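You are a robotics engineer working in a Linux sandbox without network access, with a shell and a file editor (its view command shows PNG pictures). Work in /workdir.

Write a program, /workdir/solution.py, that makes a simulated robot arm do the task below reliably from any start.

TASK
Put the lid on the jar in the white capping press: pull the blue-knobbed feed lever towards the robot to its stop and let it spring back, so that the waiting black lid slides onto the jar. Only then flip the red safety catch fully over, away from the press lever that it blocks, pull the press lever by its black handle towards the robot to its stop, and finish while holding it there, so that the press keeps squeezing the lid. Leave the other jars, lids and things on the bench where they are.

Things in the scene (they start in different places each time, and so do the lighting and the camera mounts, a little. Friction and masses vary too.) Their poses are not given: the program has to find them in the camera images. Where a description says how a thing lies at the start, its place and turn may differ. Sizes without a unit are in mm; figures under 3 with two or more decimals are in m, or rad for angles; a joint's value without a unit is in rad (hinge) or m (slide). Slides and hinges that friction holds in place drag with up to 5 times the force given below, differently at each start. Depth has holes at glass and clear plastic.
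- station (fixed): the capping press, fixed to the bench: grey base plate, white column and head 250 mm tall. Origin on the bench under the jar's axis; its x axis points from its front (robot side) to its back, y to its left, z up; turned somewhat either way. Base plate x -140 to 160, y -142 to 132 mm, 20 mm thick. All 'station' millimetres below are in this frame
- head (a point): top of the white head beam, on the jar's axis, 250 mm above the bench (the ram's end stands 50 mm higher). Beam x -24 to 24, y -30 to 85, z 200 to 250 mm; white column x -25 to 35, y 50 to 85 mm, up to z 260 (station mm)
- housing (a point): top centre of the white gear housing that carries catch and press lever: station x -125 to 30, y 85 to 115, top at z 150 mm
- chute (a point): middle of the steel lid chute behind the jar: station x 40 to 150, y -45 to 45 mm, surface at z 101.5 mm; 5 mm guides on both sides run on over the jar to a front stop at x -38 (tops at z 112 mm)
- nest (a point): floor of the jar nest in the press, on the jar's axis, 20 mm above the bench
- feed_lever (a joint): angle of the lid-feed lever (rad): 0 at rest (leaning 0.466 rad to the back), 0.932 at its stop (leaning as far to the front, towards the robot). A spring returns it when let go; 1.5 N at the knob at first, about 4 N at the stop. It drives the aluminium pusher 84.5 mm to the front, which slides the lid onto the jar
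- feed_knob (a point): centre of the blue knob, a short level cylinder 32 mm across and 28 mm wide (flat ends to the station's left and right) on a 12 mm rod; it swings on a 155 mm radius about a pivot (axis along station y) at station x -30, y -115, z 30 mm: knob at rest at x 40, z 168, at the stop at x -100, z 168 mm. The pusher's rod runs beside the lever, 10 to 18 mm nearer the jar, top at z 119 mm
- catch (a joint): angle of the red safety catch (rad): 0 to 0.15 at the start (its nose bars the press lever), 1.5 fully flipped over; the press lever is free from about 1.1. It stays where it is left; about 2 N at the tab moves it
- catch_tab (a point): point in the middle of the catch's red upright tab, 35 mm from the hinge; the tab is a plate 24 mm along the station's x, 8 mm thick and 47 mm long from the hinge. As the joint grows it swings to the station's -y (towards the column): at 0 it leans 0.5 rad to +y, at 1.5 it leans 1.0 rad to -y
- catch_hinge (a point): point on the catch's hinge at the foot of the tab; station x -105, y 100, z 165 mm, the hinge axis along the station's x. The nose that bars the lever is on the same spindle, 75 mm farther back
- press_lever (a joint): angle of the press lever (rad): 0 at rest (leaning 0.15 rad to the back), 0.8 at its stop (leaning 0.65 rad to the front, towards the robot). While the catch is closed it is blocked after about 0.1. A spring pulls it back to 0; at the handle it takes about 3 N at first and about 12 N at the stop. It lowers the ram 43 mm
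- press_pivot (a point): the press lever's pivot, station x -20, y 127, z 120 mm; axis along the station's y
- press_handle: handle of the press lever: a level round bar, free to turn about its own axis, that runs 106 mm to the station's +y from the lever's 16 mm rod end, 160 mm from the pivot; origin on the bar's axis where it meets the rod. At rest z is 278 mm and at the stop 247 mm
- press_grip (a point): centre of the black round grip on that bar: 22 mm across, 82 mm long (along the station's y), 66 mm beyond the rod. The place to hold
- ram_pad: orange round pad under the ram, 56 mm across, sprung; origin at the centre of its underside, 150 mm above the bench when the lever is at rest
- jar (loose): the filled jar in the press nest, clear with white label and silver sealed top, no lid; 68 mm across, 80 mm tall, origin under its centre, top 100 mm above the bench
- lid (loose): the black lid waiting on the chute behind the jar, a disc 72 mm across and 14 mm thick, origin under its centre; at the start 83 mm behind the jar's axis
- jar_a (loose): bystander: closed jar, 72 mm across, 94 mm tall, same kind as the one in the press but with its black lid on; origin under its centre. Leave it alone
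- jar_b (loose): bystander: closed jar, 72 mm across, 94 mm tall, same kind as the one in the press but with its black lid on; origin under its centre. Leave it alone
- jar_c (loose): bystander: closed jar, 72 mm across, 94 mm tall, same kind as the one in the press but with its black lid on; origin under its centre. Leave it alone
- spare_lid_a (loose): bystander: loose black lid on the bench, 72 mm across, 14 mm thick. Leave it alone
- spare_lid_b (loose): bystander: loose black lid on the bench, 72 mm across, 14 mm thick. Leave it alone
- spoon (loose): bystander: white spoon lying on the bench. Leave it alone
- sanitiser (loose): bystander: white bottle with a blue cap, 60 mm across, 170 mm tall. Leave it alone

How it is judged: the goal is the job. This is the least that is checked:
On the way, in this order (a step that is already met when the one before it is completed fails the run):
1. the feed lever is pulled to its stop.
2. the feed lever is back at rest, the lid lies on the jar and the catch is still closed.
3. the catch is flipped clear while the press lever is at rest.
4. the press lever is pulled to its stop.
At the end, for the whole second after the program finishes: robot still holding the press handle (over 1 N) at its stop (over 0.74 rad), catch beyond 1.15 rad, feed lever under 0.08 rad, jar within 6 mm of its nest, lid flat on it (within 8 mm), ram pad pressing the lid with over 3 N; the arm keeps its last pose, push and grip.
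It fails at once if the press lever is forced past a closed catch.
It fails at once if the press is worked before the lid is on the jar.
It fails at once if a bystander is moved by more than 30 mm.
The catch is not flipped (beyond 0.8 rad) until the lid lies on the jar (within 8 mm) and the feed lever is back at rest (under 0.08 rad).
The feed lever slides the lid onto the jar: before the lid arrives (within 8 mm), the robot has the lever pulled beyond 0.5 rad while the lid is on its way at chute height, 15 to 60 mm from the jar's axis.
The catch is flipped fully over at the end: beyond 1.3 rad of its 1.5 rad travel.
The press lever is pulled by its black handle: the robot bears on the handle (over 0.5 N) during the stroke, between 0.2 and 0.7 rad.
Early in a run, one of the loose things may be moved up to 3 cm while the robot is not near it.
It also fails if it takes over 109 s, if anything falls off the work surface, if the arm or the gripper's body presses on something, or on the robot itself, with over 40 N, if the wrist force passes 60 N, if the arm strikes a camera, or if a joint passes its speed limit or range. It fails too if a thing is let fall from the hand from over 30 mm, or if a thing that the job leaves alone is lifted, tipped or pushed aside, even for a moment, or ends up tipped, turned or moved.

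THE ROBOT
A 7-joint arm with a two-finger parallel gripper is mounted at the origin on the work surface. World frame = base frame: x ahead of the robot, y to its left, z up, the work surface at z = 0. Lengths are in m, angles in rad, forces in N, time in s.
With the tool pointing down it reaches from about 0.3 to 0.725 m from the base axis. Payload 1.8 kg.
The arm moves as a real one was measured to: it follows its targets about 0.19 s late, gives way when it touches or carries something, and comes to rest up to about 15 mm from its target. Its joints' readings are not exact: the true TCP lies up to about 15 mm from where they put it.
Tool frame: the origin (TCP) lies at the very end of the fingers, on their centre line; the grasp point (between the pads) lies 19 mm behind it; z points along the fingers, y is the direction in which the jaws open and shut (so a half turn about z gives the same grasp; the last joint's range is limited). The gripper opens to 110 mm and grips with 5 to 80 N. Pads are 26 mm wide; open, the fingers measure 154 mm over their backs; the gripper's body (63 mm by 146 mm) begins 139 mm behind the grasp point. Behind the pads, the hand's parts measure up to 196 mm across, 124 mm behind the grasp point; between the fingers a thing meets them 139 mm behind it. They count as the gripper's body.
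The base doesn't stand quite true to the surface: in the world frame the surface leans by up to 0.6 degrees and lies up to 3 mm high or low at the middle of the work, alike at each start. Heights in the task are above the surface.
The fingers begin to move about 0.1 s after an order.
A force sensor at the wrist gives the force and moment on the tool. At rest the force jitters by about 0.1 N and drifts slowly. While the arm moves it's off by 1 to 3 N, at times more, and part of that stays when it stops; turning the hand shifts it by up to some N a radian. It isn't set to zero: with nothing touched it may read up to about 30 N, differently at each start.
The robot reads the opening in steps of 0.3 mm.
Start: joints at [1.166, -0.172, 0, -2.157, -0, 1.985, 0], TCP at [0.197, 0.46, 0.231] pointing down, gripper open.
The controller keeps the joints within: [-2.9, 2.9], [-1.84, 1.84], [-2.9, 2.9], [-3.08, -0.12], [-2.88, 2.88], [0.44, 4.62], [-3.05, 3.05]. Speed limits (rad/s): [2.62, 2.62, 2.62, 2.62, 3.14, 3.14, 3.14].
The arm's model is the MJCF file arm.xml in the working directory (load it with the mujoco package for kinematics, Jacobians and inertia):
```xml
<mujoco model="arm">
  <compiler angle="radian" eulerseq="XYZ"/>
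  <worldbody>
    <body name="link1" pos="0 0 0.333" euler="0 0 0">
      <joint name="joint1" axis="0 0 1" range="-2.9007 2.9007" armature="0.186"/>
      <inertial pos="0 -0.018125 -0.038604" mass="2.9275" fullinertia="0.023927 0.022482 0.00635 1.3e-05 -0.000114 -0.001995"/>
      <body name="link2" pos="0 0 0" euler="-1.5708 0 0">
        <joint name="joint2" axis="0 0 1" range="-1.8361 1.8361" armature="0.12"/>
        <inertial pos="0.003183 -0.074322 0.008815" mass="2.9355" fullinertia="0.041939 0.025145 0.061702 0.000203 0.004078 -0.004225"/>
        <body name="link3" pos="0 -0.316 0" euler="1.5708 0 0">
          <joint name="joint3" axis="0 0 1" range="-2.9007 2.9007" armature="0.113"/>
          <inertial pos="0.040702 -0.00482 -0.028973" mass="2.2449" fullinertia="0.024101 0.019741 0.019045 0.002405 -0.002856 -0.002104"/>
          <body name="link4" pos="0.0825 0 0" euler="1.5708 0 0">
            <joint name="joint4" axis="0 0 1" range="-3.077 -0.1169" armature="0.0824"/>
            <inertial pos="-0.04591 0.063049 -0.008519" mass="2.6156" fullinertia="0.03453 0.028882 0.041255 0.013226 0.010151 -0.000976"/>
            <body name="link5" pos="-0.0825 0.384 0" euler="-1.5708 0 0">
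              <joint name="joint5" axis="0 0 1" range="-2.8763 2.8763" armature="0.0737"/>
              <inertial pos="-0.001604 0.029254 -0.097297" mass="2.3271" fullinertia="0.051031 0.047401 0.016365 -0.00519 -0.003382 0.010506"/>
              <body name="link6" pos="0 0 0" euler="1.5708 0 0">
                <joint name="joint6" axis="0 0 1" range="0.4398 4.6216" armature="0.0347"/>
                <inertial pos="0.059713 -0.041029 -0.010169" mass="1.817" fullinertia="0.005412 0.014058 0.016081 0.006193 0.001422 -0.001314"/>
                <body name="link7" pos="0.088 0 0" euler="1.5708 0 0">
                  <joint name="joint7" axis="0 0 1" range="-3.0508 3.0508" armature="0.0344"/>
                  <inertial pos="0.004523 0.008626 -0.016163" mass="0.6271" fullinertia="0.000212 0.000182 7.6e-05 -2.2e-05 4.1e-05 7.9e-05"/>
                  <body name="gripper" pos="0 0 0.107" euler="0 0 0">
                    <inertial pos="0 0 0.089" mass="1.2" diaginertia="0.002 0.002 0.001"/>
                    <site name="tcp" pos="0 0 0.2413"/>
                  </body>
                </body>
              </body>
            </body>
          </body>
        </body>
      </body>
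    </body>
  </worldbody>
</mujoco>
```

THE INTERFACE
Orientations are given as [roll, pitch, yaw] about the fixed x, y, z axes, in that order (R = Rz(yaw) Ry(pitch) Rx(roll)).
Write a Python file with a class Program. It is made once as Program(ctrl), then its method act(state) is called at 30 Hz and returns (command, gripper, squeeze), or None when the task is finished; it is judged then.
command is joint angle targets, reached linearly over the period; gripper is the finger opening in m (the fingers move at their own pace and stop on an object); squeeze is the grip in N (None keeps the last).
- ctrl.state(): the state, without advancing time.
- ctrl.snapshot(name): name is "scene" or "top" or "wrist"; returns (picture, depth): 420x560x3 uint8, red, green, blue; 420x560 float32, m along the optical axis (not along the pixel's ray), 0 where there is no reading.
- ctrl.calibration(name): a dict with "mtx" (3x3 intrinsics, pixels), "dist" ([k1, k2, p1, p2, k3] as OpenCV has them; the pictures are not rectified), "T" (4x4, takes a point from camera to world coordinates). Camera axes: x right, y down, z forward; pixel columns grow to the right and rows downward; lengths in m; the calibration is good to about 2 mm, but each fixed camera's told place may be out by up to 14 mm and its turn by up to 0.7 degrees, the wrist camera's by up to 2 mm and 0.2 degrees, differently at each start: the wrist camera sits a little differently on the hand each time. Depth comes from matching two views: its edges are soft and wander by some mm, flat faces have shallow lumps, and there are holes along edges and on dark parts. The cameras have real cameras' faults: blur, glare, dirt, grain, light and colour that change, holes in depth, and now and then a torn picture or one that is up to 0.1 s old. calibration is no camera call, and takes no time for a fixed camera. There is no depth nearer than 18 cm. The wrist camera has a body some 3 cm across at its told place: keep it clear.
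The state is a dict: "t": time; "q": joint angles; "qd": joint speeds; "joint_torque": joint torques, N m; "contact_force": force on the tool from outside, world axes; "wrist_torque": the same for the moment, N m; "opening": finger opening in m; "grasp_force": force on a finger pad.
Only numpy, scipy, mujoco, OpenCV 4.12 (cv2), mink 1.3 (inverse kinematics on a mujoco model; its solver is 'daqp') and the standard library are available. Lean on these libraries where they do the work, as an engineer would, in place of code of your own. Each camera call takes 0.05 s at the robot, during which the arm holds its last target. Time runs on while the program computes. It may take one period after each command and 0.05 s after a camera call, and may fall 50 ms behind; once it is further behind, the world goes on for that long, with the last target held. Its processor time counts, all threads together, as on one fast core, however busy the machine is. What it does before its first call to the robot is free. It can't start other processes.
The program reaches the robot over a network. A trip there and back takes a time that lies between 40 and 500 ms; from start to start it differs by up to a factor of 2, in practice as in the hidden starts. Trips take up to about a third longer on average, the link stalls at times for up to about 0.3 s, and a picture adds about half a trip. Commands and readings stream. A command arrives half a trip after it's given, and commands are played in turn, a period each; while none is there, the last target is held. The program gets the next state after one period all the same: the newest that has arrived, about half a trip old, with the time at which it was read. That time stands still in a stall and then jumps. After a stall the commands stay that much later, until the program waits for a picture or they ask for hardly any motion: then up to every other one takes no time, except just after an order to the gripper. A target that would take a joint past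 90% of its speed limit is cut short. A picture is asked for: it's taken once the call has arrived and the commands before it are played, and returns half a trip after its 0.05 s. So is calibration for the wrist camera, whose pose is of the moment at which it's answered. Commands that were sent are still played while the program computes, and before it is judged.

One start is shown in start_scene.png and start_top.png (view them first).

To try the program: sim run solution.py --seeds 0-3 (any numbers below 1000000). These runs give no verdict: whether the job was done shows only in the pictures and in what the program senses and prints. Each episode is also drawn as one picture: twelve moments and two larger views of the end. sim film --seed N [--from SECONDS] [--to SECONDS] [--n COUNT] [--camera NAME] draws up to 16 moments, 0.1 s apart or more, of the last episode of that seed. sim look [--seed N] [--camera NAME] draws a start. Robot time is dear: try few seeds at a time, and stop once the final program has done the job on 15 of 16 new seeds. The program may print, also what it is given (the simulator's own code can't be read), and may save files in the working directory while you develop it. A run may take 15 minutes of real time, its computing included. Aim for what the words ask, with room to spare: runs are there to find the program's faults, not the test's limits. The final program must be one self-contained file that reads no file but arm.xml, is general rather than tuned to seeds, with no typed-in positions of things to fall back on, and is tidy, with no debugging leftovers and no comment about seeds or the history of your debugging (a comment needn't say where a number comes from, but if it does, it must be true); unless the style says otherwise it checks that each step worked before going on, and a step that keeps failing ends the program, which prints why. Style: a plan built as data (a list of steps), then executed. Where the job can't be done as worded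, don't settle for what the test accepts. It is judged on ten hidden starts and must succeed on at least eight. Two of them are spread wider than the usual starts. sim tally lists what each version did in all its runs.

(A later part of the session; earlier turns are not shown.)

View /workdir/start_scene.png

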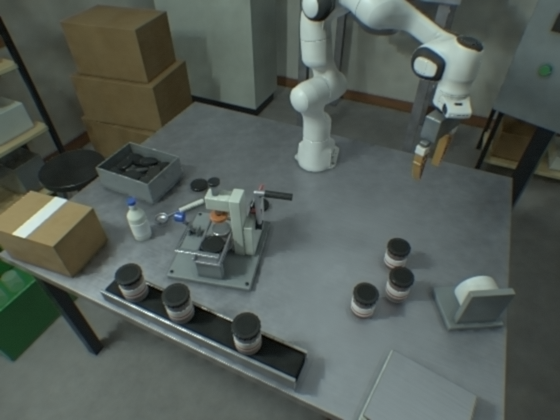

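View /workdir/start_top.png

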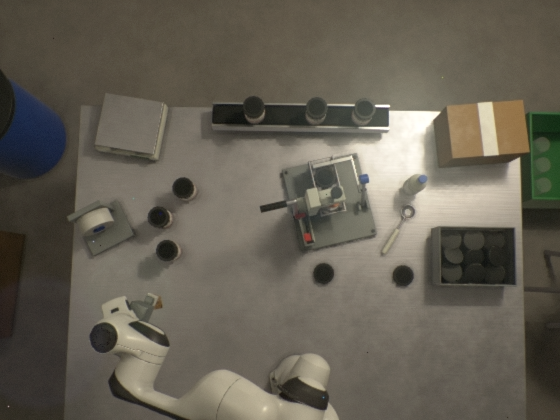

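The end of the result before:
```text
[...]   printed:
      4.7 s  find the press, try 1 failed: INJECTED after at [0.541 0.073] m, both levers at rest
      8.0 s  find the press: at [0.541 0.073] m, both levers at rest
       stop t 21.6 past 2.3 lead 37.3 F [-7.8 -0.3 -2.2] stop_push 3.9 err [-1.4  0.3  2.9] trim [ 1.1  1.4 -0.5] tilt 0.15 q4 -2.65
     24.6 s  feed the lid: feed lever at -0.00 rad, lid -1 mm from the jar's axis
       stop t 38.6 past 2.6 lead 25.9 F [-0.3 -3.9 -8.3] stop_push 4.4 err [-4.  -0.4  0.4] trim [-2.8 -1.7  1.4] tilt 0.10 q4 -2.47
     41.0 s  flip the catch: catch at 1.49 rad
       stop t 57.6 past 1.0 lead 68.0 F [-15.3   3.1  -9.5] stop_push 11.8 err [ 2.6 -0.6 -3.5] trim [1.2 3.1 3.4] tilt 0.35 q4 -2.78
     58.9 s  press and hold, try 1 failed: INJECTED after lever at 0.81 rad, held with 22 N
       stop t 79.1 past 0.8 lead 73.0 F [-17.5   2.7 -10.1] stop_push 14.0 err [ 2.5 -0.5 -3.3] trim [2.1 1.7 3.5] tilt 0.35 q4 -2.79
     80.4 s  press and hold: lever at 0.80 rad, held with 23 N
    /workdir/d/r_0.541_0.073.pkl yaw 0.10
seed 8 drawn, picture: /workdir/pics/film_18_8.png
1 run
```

```bash
cd /workdir; sed -n '195,520p' solution.py
```

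```bash
cd /workdir; sim run solution.py --seeds 100-107 | grep -v printed
```

```text
    tab = (np.abs(x) < 0.010) & (radius > 0.020) & (radius < 0.044) & (lean > -1.3) & (lean < 0.9)
    if tab.sum() < 25:
        raise Failed("the catch is not to be seen")
    side = np.sign(np.arctan2(*(camera - CATCH_HINGE)[1:]) - np.median(lean[tab]))
    return CATCH_REST_LEAN - np.median(lean[tab] - side * np.arcsin(TAB_HALF_THICKNESS / radius[tab]))


def lid_offset(points):
    """How far behind the jar's axis the lid lies: its disc covers its top and no lower point."""
    points = points[inside(points, mm(-35, 116, -35, 35, 96, 120))]
    top = points[:, 2] > 0.110
    vote = top.astype(float) - (points[:, 2] < 0.105)
    offsets = np.arange(-0.004, 0.1, MM)
    score = np.array([vote[np.hypot(points[:, 0] - x, points[:, 1]) < LID_RADIUS].sum() for x in offsets])
    if score.max() < 60:
        raise Failed("the lid is not to be seen")
    return offsets[score >= 0.99 * score.max()].mean()


# ---------------------------------------------------------------- strokes

@dataclass(frozen=True)
class Hand:
    """How the hand is held: tilt points the fingers to the back, roll to +y, turn spins them."""
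    tilt: float
    roll: float = 0.0
    turn: float = 0.0

    def rotations(self):
        """This way of holding the hand, then others with another tilt or less roll, nearest first."""
        options = product(np.arange(-0.2, 0.71, 0.05), np.unique(np.linspace(self.roll, 0, 4)))
        for tilt, roll in sorted(options, key=lambda o: np.hypot(o[0] - self.tilt, o[1] - self.roll)):
            yield rot("x", roll) @ rot("y", -tilt) @ rot("z", self.turn) @ rot("x", np.pi)


class Path:
    """A TCP path that leads to a lever's stop and runs on straight beyond it."""

    def __init__(self, corners, overrun=0.04, pitch=0.25 * MM):
        direction = corners[-1] - corners[-2]
        corners = np.vstack([corners, corners[-1] + overrun * direction / np.linalg.norm(direction)])
        lengths = np.r_[0, np.cumsum(np.linalg.norm(np.diff(corners, axis=0), axis=1))]
        self.stop = lengths[-2]
        self.lengths = np.arange(0, lengths[-1], pitch)
        self.points = np.stack([np.interp(self.lengths, lengths, column) for column in corners.T], 1)
        self.tangents = gaussian_filter1d(np.gradient(self.points, pitch, axis=0), 3 * MM / pitch, axis=0)

    def at(self, length, lead=0.0):
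        """The point at a length along the path, moved on by lead along the tangent there."""
        return np.array([np.interp(length, self.lengths, column) for column in (self.points + lead * self.tangents).T])

    def project(self, point):
        """Length along the path, direction there and sideways error of a point."""
        i = np.argmin(np.linalg.norm(self.points - point, axis=1))
        error, tangent = self.points[i] - point, self.tangents[i]
        return self.lengths[i], tangent, error - tangent * (error @ tangent)


def feed_path(hand):
    """The shut fingers hook behind the knob with their narrow side."""
    hook = hand @ mm(16 + 13, 0, 16)
    return Path(FEED.end(np.linspace(-0.09, FEED.travel, 60)) + hook)


def catch_path(hand):
    """The back of the shut fingers raises the tab; their tip then presses it over."""
    lean = np.linspace(0, CATCH_REST_LEAN - CATCH_TRAVEL, 30)
    along, off = 0.031, TAB_HALF_THICKNESS + MM
    arc = np.stack([0 * lean, along * np.sin(lean) + off * np.cos(lean), along * np.cos(lean) - off * np.sin(lean)], 1)
    return Path(CATCH_HINGE + np.vstack([mm(0, 43, 20), mm(0, 18, 29), arc]))


def press_path(hand):
    """The handle lies between the pads, a little deeper than the grasp point."""
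    return Path(PRESS.end(np.linspace(0, PRESS.travel, 60)) + hand @ mm(0, 0, 23))


@dataclass(frozen=True)
class Stroke:
    hand: Hand
    path: Callable
    speed: float
    stop_rise: float     # the stop is where the push rises by this much and the lever moves no more
    jam_force: float     # a force this large anywhere ends the stroke as failed
    steered: bool        # correct sideways errors; a gripped lever guides the hand by itself


FEED_STROKE = Stroke(Hand(0.15), feed_path, 0.045, stop_rise=4, jam_force=22, steered=True)
CATCH_STROKE = Stroke(Hand(0.1, roll=-0.35), catch_path, 0.02, stop_rise=4, jam_force=32, steered=True)
PRESS_STROKE = Stroke(Hand(0.35, turn=np.pi / 2), press_path, 0.04, stop_rise=6, jam_force=38, steered=False)
CREEP_SPEED = 0.018
MAX_LEAD = 0.13          # the arm is soft, about 0.3 N/mm: its target must lead the hand to make a force


# ---------------------------------------------------------------- the robot

class Kinematics:
    def __init__(self):
        self.model = mujoco.MjModel.from_xml_path("arm.xml")
        self.configuration = mink.Configuration(self.model)
        self.tool = mink.FrameTask("tcp", "site", position_cost=1.0, orientation_cost=0.5, lm_damping=1e-2)
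        self.elbow = mink.PostureTask(self.model, cost=[0, 0, 0.02, 0, 0, 0, 0])
        self.elbow.set_target(np.zeros(7))
        self.limits = [mink.ConfigurationLimit(self.model, min_distance_from_limits=0.08)]

    def forward(self, q):
        self.configuration.update(q)
        return self.configuration.get_transform_frame_to_world("tcp", "site").as_matrix()

    def inverse(self, target, q, iterations=2):
        self.configuration.update(q)
        self.tool.set_target(mink.SE3.from_matrix(target))
        for _ in range(iterations):
            step = mink.solve_ik(self.configuration, [self.tool, self.elbow], 1.0, "daqp",
                                 damping=1e-4, limits=self.limits)
            self.configuration.integrate_inplace(step, 1.0)
        return self.configuration.q.copy()

    def comfortable(self, target, q):
        """Whether the pose is reached with the elbow neither stretched nor folded up."""
        q = self.inverse(target, q, 15)
        return np.linalg.norm(self.forward(q)[:3, 3] - target[:3, 3]) < MM and -2.83 < q[3] < -0.9


class Program:
    """Runs PLAN. Actions are generators that yield once per control period."""

    def __init__(self, ctrl):
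        self.ctrl = ctrl
        self.kinematics = Kinematics()
        self.state = ctrl.state()
        self.forces = deque([self.state["contact_force"]], maxlen=4)
        self.force_zero = self.state["contact_force"]
        self.q, self.opening, self.squeeze = self.state["q"].copy(), 0.11, 20.0
        self.station = None               # the station's pose in the world
        self.points = self.camera = None  # the latest wrist cloud and where it was taken from
        self.stroke = self.hand = self.path = None
        self.progress = 0.0               # commanded length along the path
        self.anchor = 0.0                 # where the target leaves the path to lead along its tangent
        self.stop_push = 0.0              # the push with which the last stop was reached
        self.trim = np.zeros(3)           # added to path targets against the arm's resting error
        self.runner = self.run(PLAN)

    def act(self, state):
        self.state = state
        self.forces.append(state["contact_force"])
        if state["t"] > TIME_LIMIT:
            print("Stopped: out of time.")
            return None
        try:
            next(self.runner)
        except StopIteration:
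            return None
        return self.q, self.opening, self.squeeze

    def run(self, plan):
        for step in plan:
            for attempt in range(1, step.tries + 1):
                try:
                    yield from self.perform(step.actions)
                    print(f"{self.state['t']:5.1f} s  {step.name}: {step.check(self)}")
                    break
                except Failed as failure:
                    print(f"{self.state['t']:5.1f} s  {step.name}, try {attempt} failed: {failure}")
                    reason = failure
                try:
                    yield from self.perform(step.recovery)
                except Failed as failure:
                    print(f"Stopped: could not recover from '{step.name}': {failure}")
                    return
            else:
                print(f"Stopped: '{step.name}' keeps failing: {reason}")
                return

    def perform(self, actions):
        for action, *arguments in actions:
            yield from action(self, *arguments)

    # ------------------------------------------------------------ senses

    def tcp(self):
        return into(self.station, self.kinematics.forward(self.state["q"])[:3, 3])

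    def force(self):
        """The force with which the tool pushes on its surroundings."""
        return (self.force_zero - np.mean(self.forces, axis=0)) @ self.station[:3, :3]

    def find_roughly(self):
        for camera in ("top", "scene"):
            _, depth = self.ctrl.snapshot(camera)
            station, score = search_station(point_cloud(depth, self.ctrl.calibration(camera)))
            if score > 0.4:
                self.station = station
                return
            yield
        raise Failed("the fixed cameras do not show the press")

    def look(self, gates=(0.02, 0.008)):
        """Refit the station from the wrist; a picture that does not fit is taken again."""
        yield from self.rest()
        for remaining in (2, 1, 0):
            _, depth = self.ctrl.snapshot("wrist")
            calibration = self.ctrl.calibration("wrist")
            try:
                points = point_cloud(depth, calibration)
                in_tool = into(self.kinematics.forward(self.state["q"]), points)
                points = points[~inside(in_tool, mm(-25, 25, -100, 100, -200, 6))]
                self.station = fit_station(points, self.station, gates)
                break
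            except Failed:
                if not remaining:
                    raise
            yield
        self.points = into(self.station, points)
        self.camera = into(self.station, calibration["T"][:3, 3])

    # ------------------------------------------------------------ free motion

    def wait(self, seconds):
        for _ in range(round(seconds / DT)):
            yield

    def rest(self):
        """Wait until the commands under way are played and the arm is still."""
        yield from self.wait(0.6)
        moved = start = self.state["t"]
        while self.state["t"] < min(moved + 0.2, start + 2.5):
            if np.abs(self.state["qd"]).max() > 0.025:
                moved = self.state["t"]
            yield

    def set_jaws(self, opening, squeeze=20.0):
        self.opening, self.squeeze = opening, squeeze
        yield

    def glide(self, target, speed, guard=np.inf):
        """Move the TCP straight to a world pose; give up if the force passes the guard."""
        self.progress = self.anchor = 0.0   # a free move ends any stroke
        start = self.kinematics.forward(self.q)
        ends = Rotation.from_matrix([start[:3, :3], target[:3, :3]])
        shift, turning = target[:3, 3] - start[:3, 3], Slerp([0, 1], ends)
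        duration = max(np.linalg.norm(shift) / speed, (ends[0].inv() * ends[1]).magnitude() / 0.8, 0.5)
        for u in np.linspace(0, 1, int(duration / DT) + 1)[1:]:
            if np.linalg.norm(self.force()) > guard:
                raise Failed("the hand ran into something")
            u = u * u * (3 - 2 * u)
            self.q = self.kinematics.inverse(pose(start[:3, 3] + u * shift, turning(u).as_matrix()), self.q)
            yield

    def rise(self, height):
        """Go straight up to a height in the world."""
        target = self.kinematics.forward(self.q)
        target[2, 3] = max(target[2, 3], height)
        yield from self.glide(target, 0.15)

    def go(self, position):
        yield from self.glide(self.station @ pose(position, self.hand), 0.18)

    # ------------------------------------------------------------ working a lever

    def prepare(self, stroke):
        """Choose the first way of holding the hand in which the arm reaches the whole stroke."""
        for hand in stroke.hand.rotations():
            yield
            path = stroke.path(hand)
            ends = path.at(0) + mm(0, 0, 70), path.at(path.stop + 0.02)
            if all(self.kinematics.comfortable(self.station @ pose(end, hand), self.q) for end in ends):
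                self.stroke, self.hand, self.path = stroke, hand, path
                self.progress, self.anchor, self.trim = 0.0, 0.0, np.zeros(3)
                return
        raise Failed("the lever is out of reach")

    def path_pose(self, back=0.0):
        """The world pose at the present progress, drawn back along the fingers."""
        target = self.path.at(self.anchor, self.progress - self.anchor)
        return self.station @ pose(target + self.trim - back * self.hand[:, 2], self.hand)

    def hover(self, back):
        yield from self.glide(self.path_pose(back), 0.15)

    def engage(self, back):
        """Come down to the start of the path, trimming the resting error above it and on it."""
        yield from self.hover(back)
        yield from self.rest()
        self.force_zero = np.mean(self.forces, axis=0)
        self.trim += self.path.at(0) - back * self.hand[:, 2] - self.tcp()
        yield from self.glide(self.path_pose(), 0.04, guard=12)
        for tolerance in mm(4, 4, 6, 8):
            yield from self.rest()
            error = self.path.at(0) - self.tcp()
            if np.linalg.norm(self.force()) > 8 or np.linalg.norm(error) > 0.02:
                raise Failed("the fingers landed on something")
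            if np.linalg.norm(error) < tolerance:
                break
            self.trim += error
            yield from self.glide(self.path_pose(), 0.04, guard=12)
        else:
            raise Failed("the hand does not settle at the lever")
        self.force_zero = np.mean(self.forces, axis=0)

    def grip_handle(self):
        yield from self.set_jaws(0.0, 50.0)
        yield from self.wait(0.7)
        yield from self.rest()
        self.confirm_grip()

    def confirm_grip(self):
        if abs(self.state["opening"] - 2 * PRESS.radius) > 0.008 or self.state["grasp_force"] < 10:
            raise Failed(f"the handle is not in the hand (opening {self.state['opening'] / MM:.0f} mm)")

    def pull_to_stop(self):
        """Follow the path, creeping at its end, until the lever stands still under a rising push."""
        speed, stood_at = 0.0, -np.inf
        while True:
            length, tangent, error = self.path.project(self.tcp())
            to_go, push = self.path.stop - length, self.force() @ tangent
            if length > stood_at + 1.2 * MM:
                stood_at, self.stop_push = length, push
            if to_go < 0.008 and push > self.stop_push + self.stroke.stop_rise:
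                return
            if np.linalg.norm(self.force()) > self.stroke.jam_force or self.progress - length > MAX_LEAD:
                raise Failed(f"the lever jams {to_go / MM:.0f} mm before its stop")
            if to_go < -0.018:
                raise Failed("the hand went past the lever's stop without feeling it")
            if self.stroke.steered and to_go > 0.005:
                self.trim = np.clip(self.trim + 0.6 * DT * error, -0.025, 0.025)
```

```text
seed 100: ran (55.24 s, 0.95 s of it while the program computed)
  peaks (forces smoothed over 0.04 s; joint_speed as a share of its limit): {'wrist_N': 20.23, 'joint_speed': 0.42}
      4.4 s  find the press: at [0.594 0.166] m, both levers at rest
     20.6 s  feed the lid: feed lever at -0.00 rad, lid -2 mm from the jar's axis
     36.2 s  flip the catch: catch at 1.50 rad
     53.7 s  press and hold: lever at 0.81 rad, held with 20 N
seed 101: ran (60.8 s, 0.94 s of it while the program computed)
  peaks (forces smoothed over 0.04 s; joint_speed as a share of its limit): {'wrist_N': 21.1, 'joint_speed': 0.4}
      5.0 s  find the press: at [0.597 0.042] m, both levers at rest
     23.3 s  feed the lid: feed lever at -0.00 rad, lid -2 mm from the jar's axis
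     41.0 s  flip the catch: catch at 1.49 rad
     59.2 s  press and hold: lever at 0.81 rad, held with 21 N
seed 102: ran (56.71 s, 0.93 s of it while the program computed)
  peaks (forces smoothed over 0.04 s; joint_speed as a share of its limit): {'wrist_N': 20.19, 'joint_speed': 0.42}
      5.2 s  find the press: at [ 0.561 -0.068] m, both levers at rest
     21.6 s  feed the lid: feed lever at -0.00 rad, lid -2 mm from the jar's axis
     37.8 s  flip the catch: catch at 1.49 rad
     55.2 s  press and hold: lever at 0.81 rad, held with 20 N
seed 103: ran (55.99 s, 1.02 s of it while the program computed)
  peaks (forces smoothed over 0.04 s; joint_speed as a share of its limit): {'wrist_N': 22.7, 'joint_speed': 0.46}
      4.8 s  find the press: at [0.568 0.038] m, both levers at rest
     22.8 s  feed the lid: feed lever at -0.00 rad, lid -2 mm from the jar's axis
     36.9 s  flip the catch: catch at 1.50 rad
     54.5 s  press and hold: lever at 0.81 rad, held with 21 N
seed 104: ran (59.09 s, 0.96 s of it while the program computed)
  peaks (forces smoothed over 0.04 s; joint_speed as a share of its limit): {'wrist_N': 22.27, 'joint_speed': 0.42}
      4.7 s  find the press: at [0.531 0.029] m, both levers at rest
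     22.0 s  feed the lid: feed lever at -0.00 rad, lid -2 mm from the jar's axis
     39.1 s  flip the catch: catch at 1.50 rad
     57.4 s  press and hold: lever at 0.81 rad, held with 22 N
seed 105: ran (57.18 s, 0.96 s of it while the program computed)
  peaks (forces smoothed over 0.04 s; joint_speed as a share of its limit): {'wrist_N': 21.18, 'joint_speed': 0.41}
      4.0 s  find the press: at [0.505 0.18 ] m, both levers at rest
     21.0 s  feed the lid: feed lever at -0.00 rad, lid -2 mm from the jar's axis
     37.8 s  flip the catch: catch at 1.50 rad
     55.6 s  press and hold: lever at 0.82 rad, held with 21 N
seed 106: ran (59.74 s, 0.97 s of it while the program computed)
  peaks (forces smoothed over 0.04 s; joint_speed as a share of its limit): {'wrist_N': 22.82, 'joint_speed': 0.45}
      5.7 s  find the press: at [ 0.594 -0.097] m, both levers at rest
     24.5 s  feed the lid: feed lever at -0.00 rad, lid -2 mm from the jar's axis
     40.0 s  flip the catch: catch at 1.50 rad
     58.1 s  press and hold: lever at 0.80 rad, held with 21 N
seed 107: ran (57.13 s, 0.95 s of it while the program computed)
  peaks (forces smoothed over 0.04 s; joint_speed as a share of its limit): {'wrist_N': 21.2, 'joint_speed': 0.43}
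      5.0 s  find the press: at [ 0.544 -0.013] m, both levers at rest
     21.6 s  feed the lid: feed lever at -0.00 rad, lid -1 mm from the jar's axis
     37.9 s  flip the catch: catch at 1.50 rad
     55.6 s  press and hold: lever at 0.81 rad, held with 21 N
seed 100 drawn, picture: /workdir/pics/film_26_100.png
seed 101 drawn, picture: /workdir/pics/film_26_101.png
seed 102 drawn, picture: /workdir/pics/film_26_102.png
seed 103 drawn, picture: /workdir/pics/film_26_103.png
seed 104 drawn, picture: /workdir/pics/film_26_104.png
seed 105 drawn, picture: /workdir/pics/film_26_105.png
seed 106 drawn, picture: /workdir/pics/film_26_106.png
seed 107 drawn, picture: /workdir/pics/film_26_107.png
8 run
```

```bash
cd /workdir; sim run solution.py --seeds 108-115 | grep -v -e printed -e drawn; sim tally; python -c "
import cv2,glob,numpy as np
ims=[]
for s in range(100,116):
    a=cv2.imread(glob.glob('pics/film_*_%d.png'%s)[0])[675:]
    ims.append(np.hstack([cv2.resize(a[130:400,200:450],(240,260)),cv2.resize(a[130:290,780:1010],(374,260),interpolation=cv2.INTER_CUBIC)]))
cv2.imwrite('z.png',np.vstack([np.hstack(ims[i:i+4]) for i in range(0,16,4)]))"
```

View /workdir/z.png

```text
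seed 108: ran (58.0 s, 0.92 s of it while the program computed)
  peaks (forces smoothed over 0.04 s; joint_speed as a share of its limit): {'wrist_N': 21.24, 'joint_speed': 0.41}
      5.1 s  find the press: at [ 0.572 -0.006] m, both levers at rest
     21.9 s  feed the lid: feed lever at -0.00 rad, lid -2 mm from the jar's axis
     38.5 s  flip the catch: catch at 1.50 rad
     56.4 s  press and hold: lever at 0.81 rad, held with 21 N
seed 109: ran (58.25 s, 0.97 s of it while the program computed)
  peaks (forces smoothed over 0.04 s; joint_speed as a share of its limit): {'wrist_N': 20.71, 'joint_speed': 0.41}
      4.3 s  find the press: at [0.521 0.145] m, both levers at rest
     22.0 s  feed the lid: feed lever at -0.00 rad, lid -2 mm from the jar's axis
     38.6 s  flip the catch: catch at 1.50 rad
     56.7 s  press and hold: lever at 0.82 rad, held with 21 N
seed 110: ran (57.26 s, 1.0 s of it while the program computed)
  peaks (forces smoothed over 0.04 s; joint_speed as a share of its limit): {'wrist_N': 21.16, 'joint_speed': 0.44}
      4.4 s  find the press: at [0.547 0.107] m, both levers at rest
     21.4 s  feed the lid: feed lever at -0.00 rad, lid -2 mm from the jar's axis
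     37.9 s  flip the catch: catch at 1.50 rad
     55.7 s  press and hold: lever at 0.81 rad, held with 20 N
seed 111: ran (56.88 s, 0.93 s of it while the program computed)
  peaks (forces smoothed over 0.04 s; joint_speed as a share of its limit): {'wrist_N': 29.03, 'joint_speed': 0.44}
      5.0 s  find the press: at [0.565 0.013] m, both levers at rest
     21.3 s  feed the lid: feed lever at -0.00 rad, lid -2 mm from the jar's axis
     36.8 s  flip the catch: catch at 1.49 rad
     55.2 s  press and hold: lever at 0.81 rad, held with 27 N
seed 112: ran (57.87 s, 1.02 s of it while the program computed)
  peaks (forces smoothed over 0.04 s; joint_speed as a share of its limit): {'wrist_N': 21.63, 'joint_speed': 0.45}
      4.7 s  find the press: at [0.587 0.097] m, both levers at rest
     21.8 s  feed the lid: feed lever at -0.00 rad, lid -2 mm from the jar's axis
     38.1 s  flip the catch: catch at 1.49 rad
     56.3 s  press and hold: lever at 0.81 rad, held with 21 N
seed 113: ran (59.71 s, 0.99 s of it while the program computed)
  peaks (forces smoothed over 0.04 s; joint_speed as a share of its limit): {'wrist_N': 23.06, 'joint_speed': 0.44}
      5.1 s  find the press: at [0.561 0.004] m, both levers at rest
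     22.8 s  feed the lid: feed lever at -0.00 rad, lid -2 mm from the jar's axis
     39.7 s  flip the catch: catch at 1.50 rad
     58.1 s  press and hold: lever at 0.81 rad, held with 22 N
seed 114: ran (57.88 s, 0.97 s of it while the program computed)
  peaks (forces smoothed over 0.04 s; joint_speed as a share of its limit): {'wrist_N': 21.42, 'joint_speed': 0.45}
      5.2 s  find the press: at [ 0.586 -0.021] m, both levers at rest
     22.1 s  feed the lid: feed lever at -0.00 rad, lid -2 mm from the jar's axis
     38.4 s  flip the catch: catch at 1.51 rad
     56.3 s  press and hold: lever at 0.81 rad, held with 21 N
seed 115: ran (59.12 s, 1.0 s of it while the program computed)
  peaks (forces smoothed over 0.04 s; joint_speed as a share of its limit): {'wrist_N': 21.14, 'joint_speed': 0.44}
      5.1 s  find the press: at [0.617 0.029] m, both levers at rest
     22.1 s  feed the lid: feed lever at -0.00 rad, lid -2 mm from the jar's axis
     39.5 s  flip the catch: catch at 1.50 rad
     57.5 s  press and hold: lever at 0.80 rad, held with 21 N
8 run
version 1, probe0.py: 6 runs, on seeds 0-5; peak wrist force 0 N, highest fall 0 mm, largest shift of a thing to be left alone 0 mm
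version 2, probe1.py: 2 runs, on seeds 1-2; peak wrist force 2 N, highest fall 0 mm, largest shift of a thing to be left alone 0 mm
version 3, dbg.py: 1 runs, on seeds 2; peak wrist force 21 N, highest fall 0 mm, largest shift of a thing to be left alone 0 mm
version 4, dbg.py: 3 runs, on seeds 0-2; peak wrist force 25 N, highest fall 0 mm, largest shift of a thing to be left alone 0 mm
version 5, dbg.py: 4 runs, on seeds 3-6; peak wrist force 22 N, highest fall 0 mm, largest shift of a thing to be left alone 0 mm
version 6, inj1.py: 1 runs, on seeds 7; peak wrist force 20 N, highest fall 0 mm, largest shift of a thing to be left alone 0 mm
version 7, inj2.py: 1 runs, on seeds 8; peak wrist force 24 N, highest fall 0 mm, largest shift of a thing to be left alone 0 mm
version 8, solution.py as it stands: 16 runs, on seeds 100-115; peak wrist force 29 N, highest fall 0 mm, largest shift of a thing to be left alone 0 mm
```

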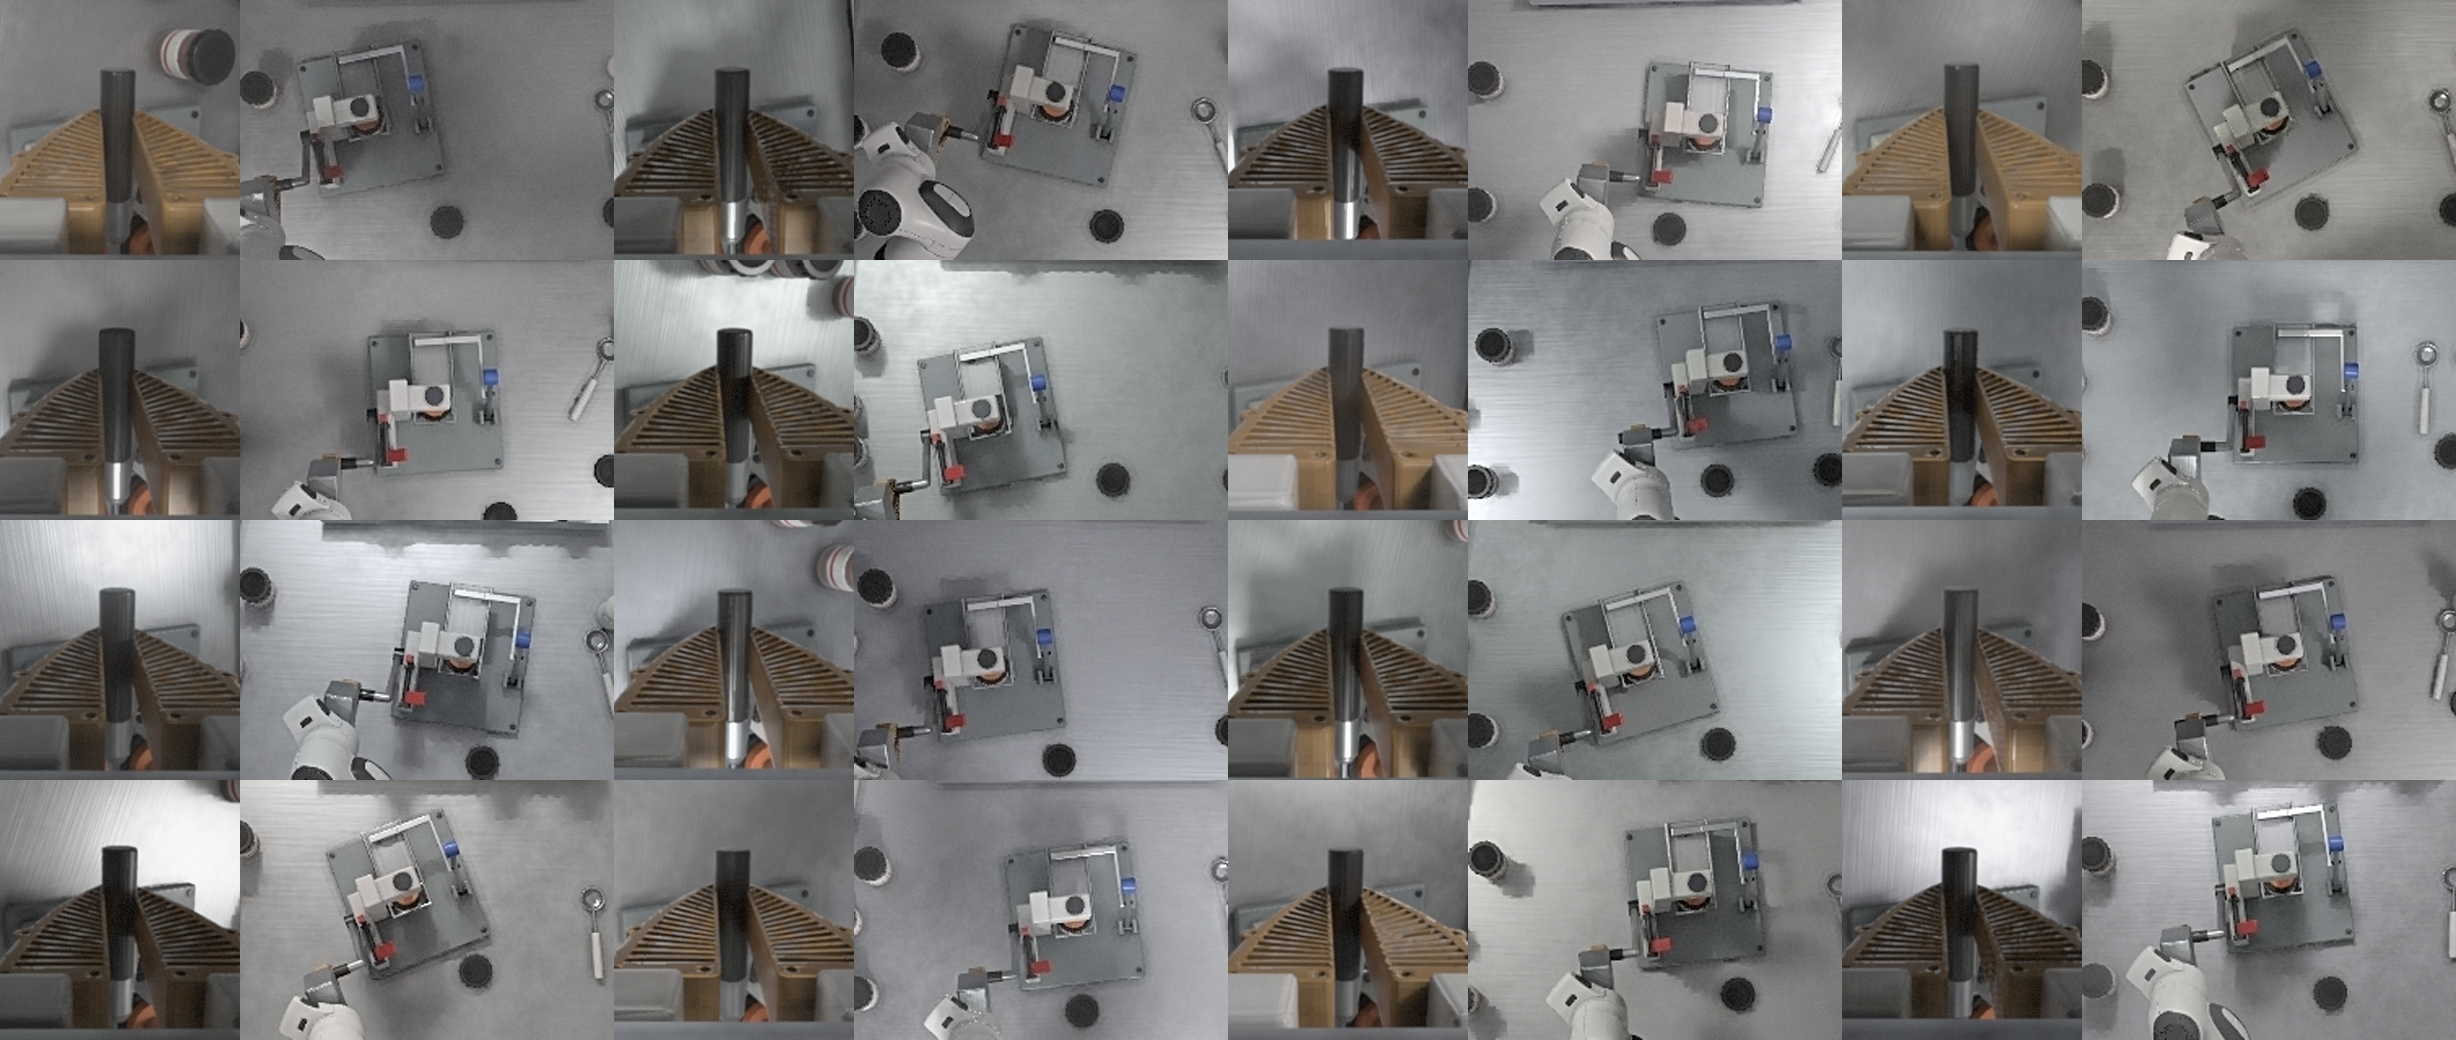

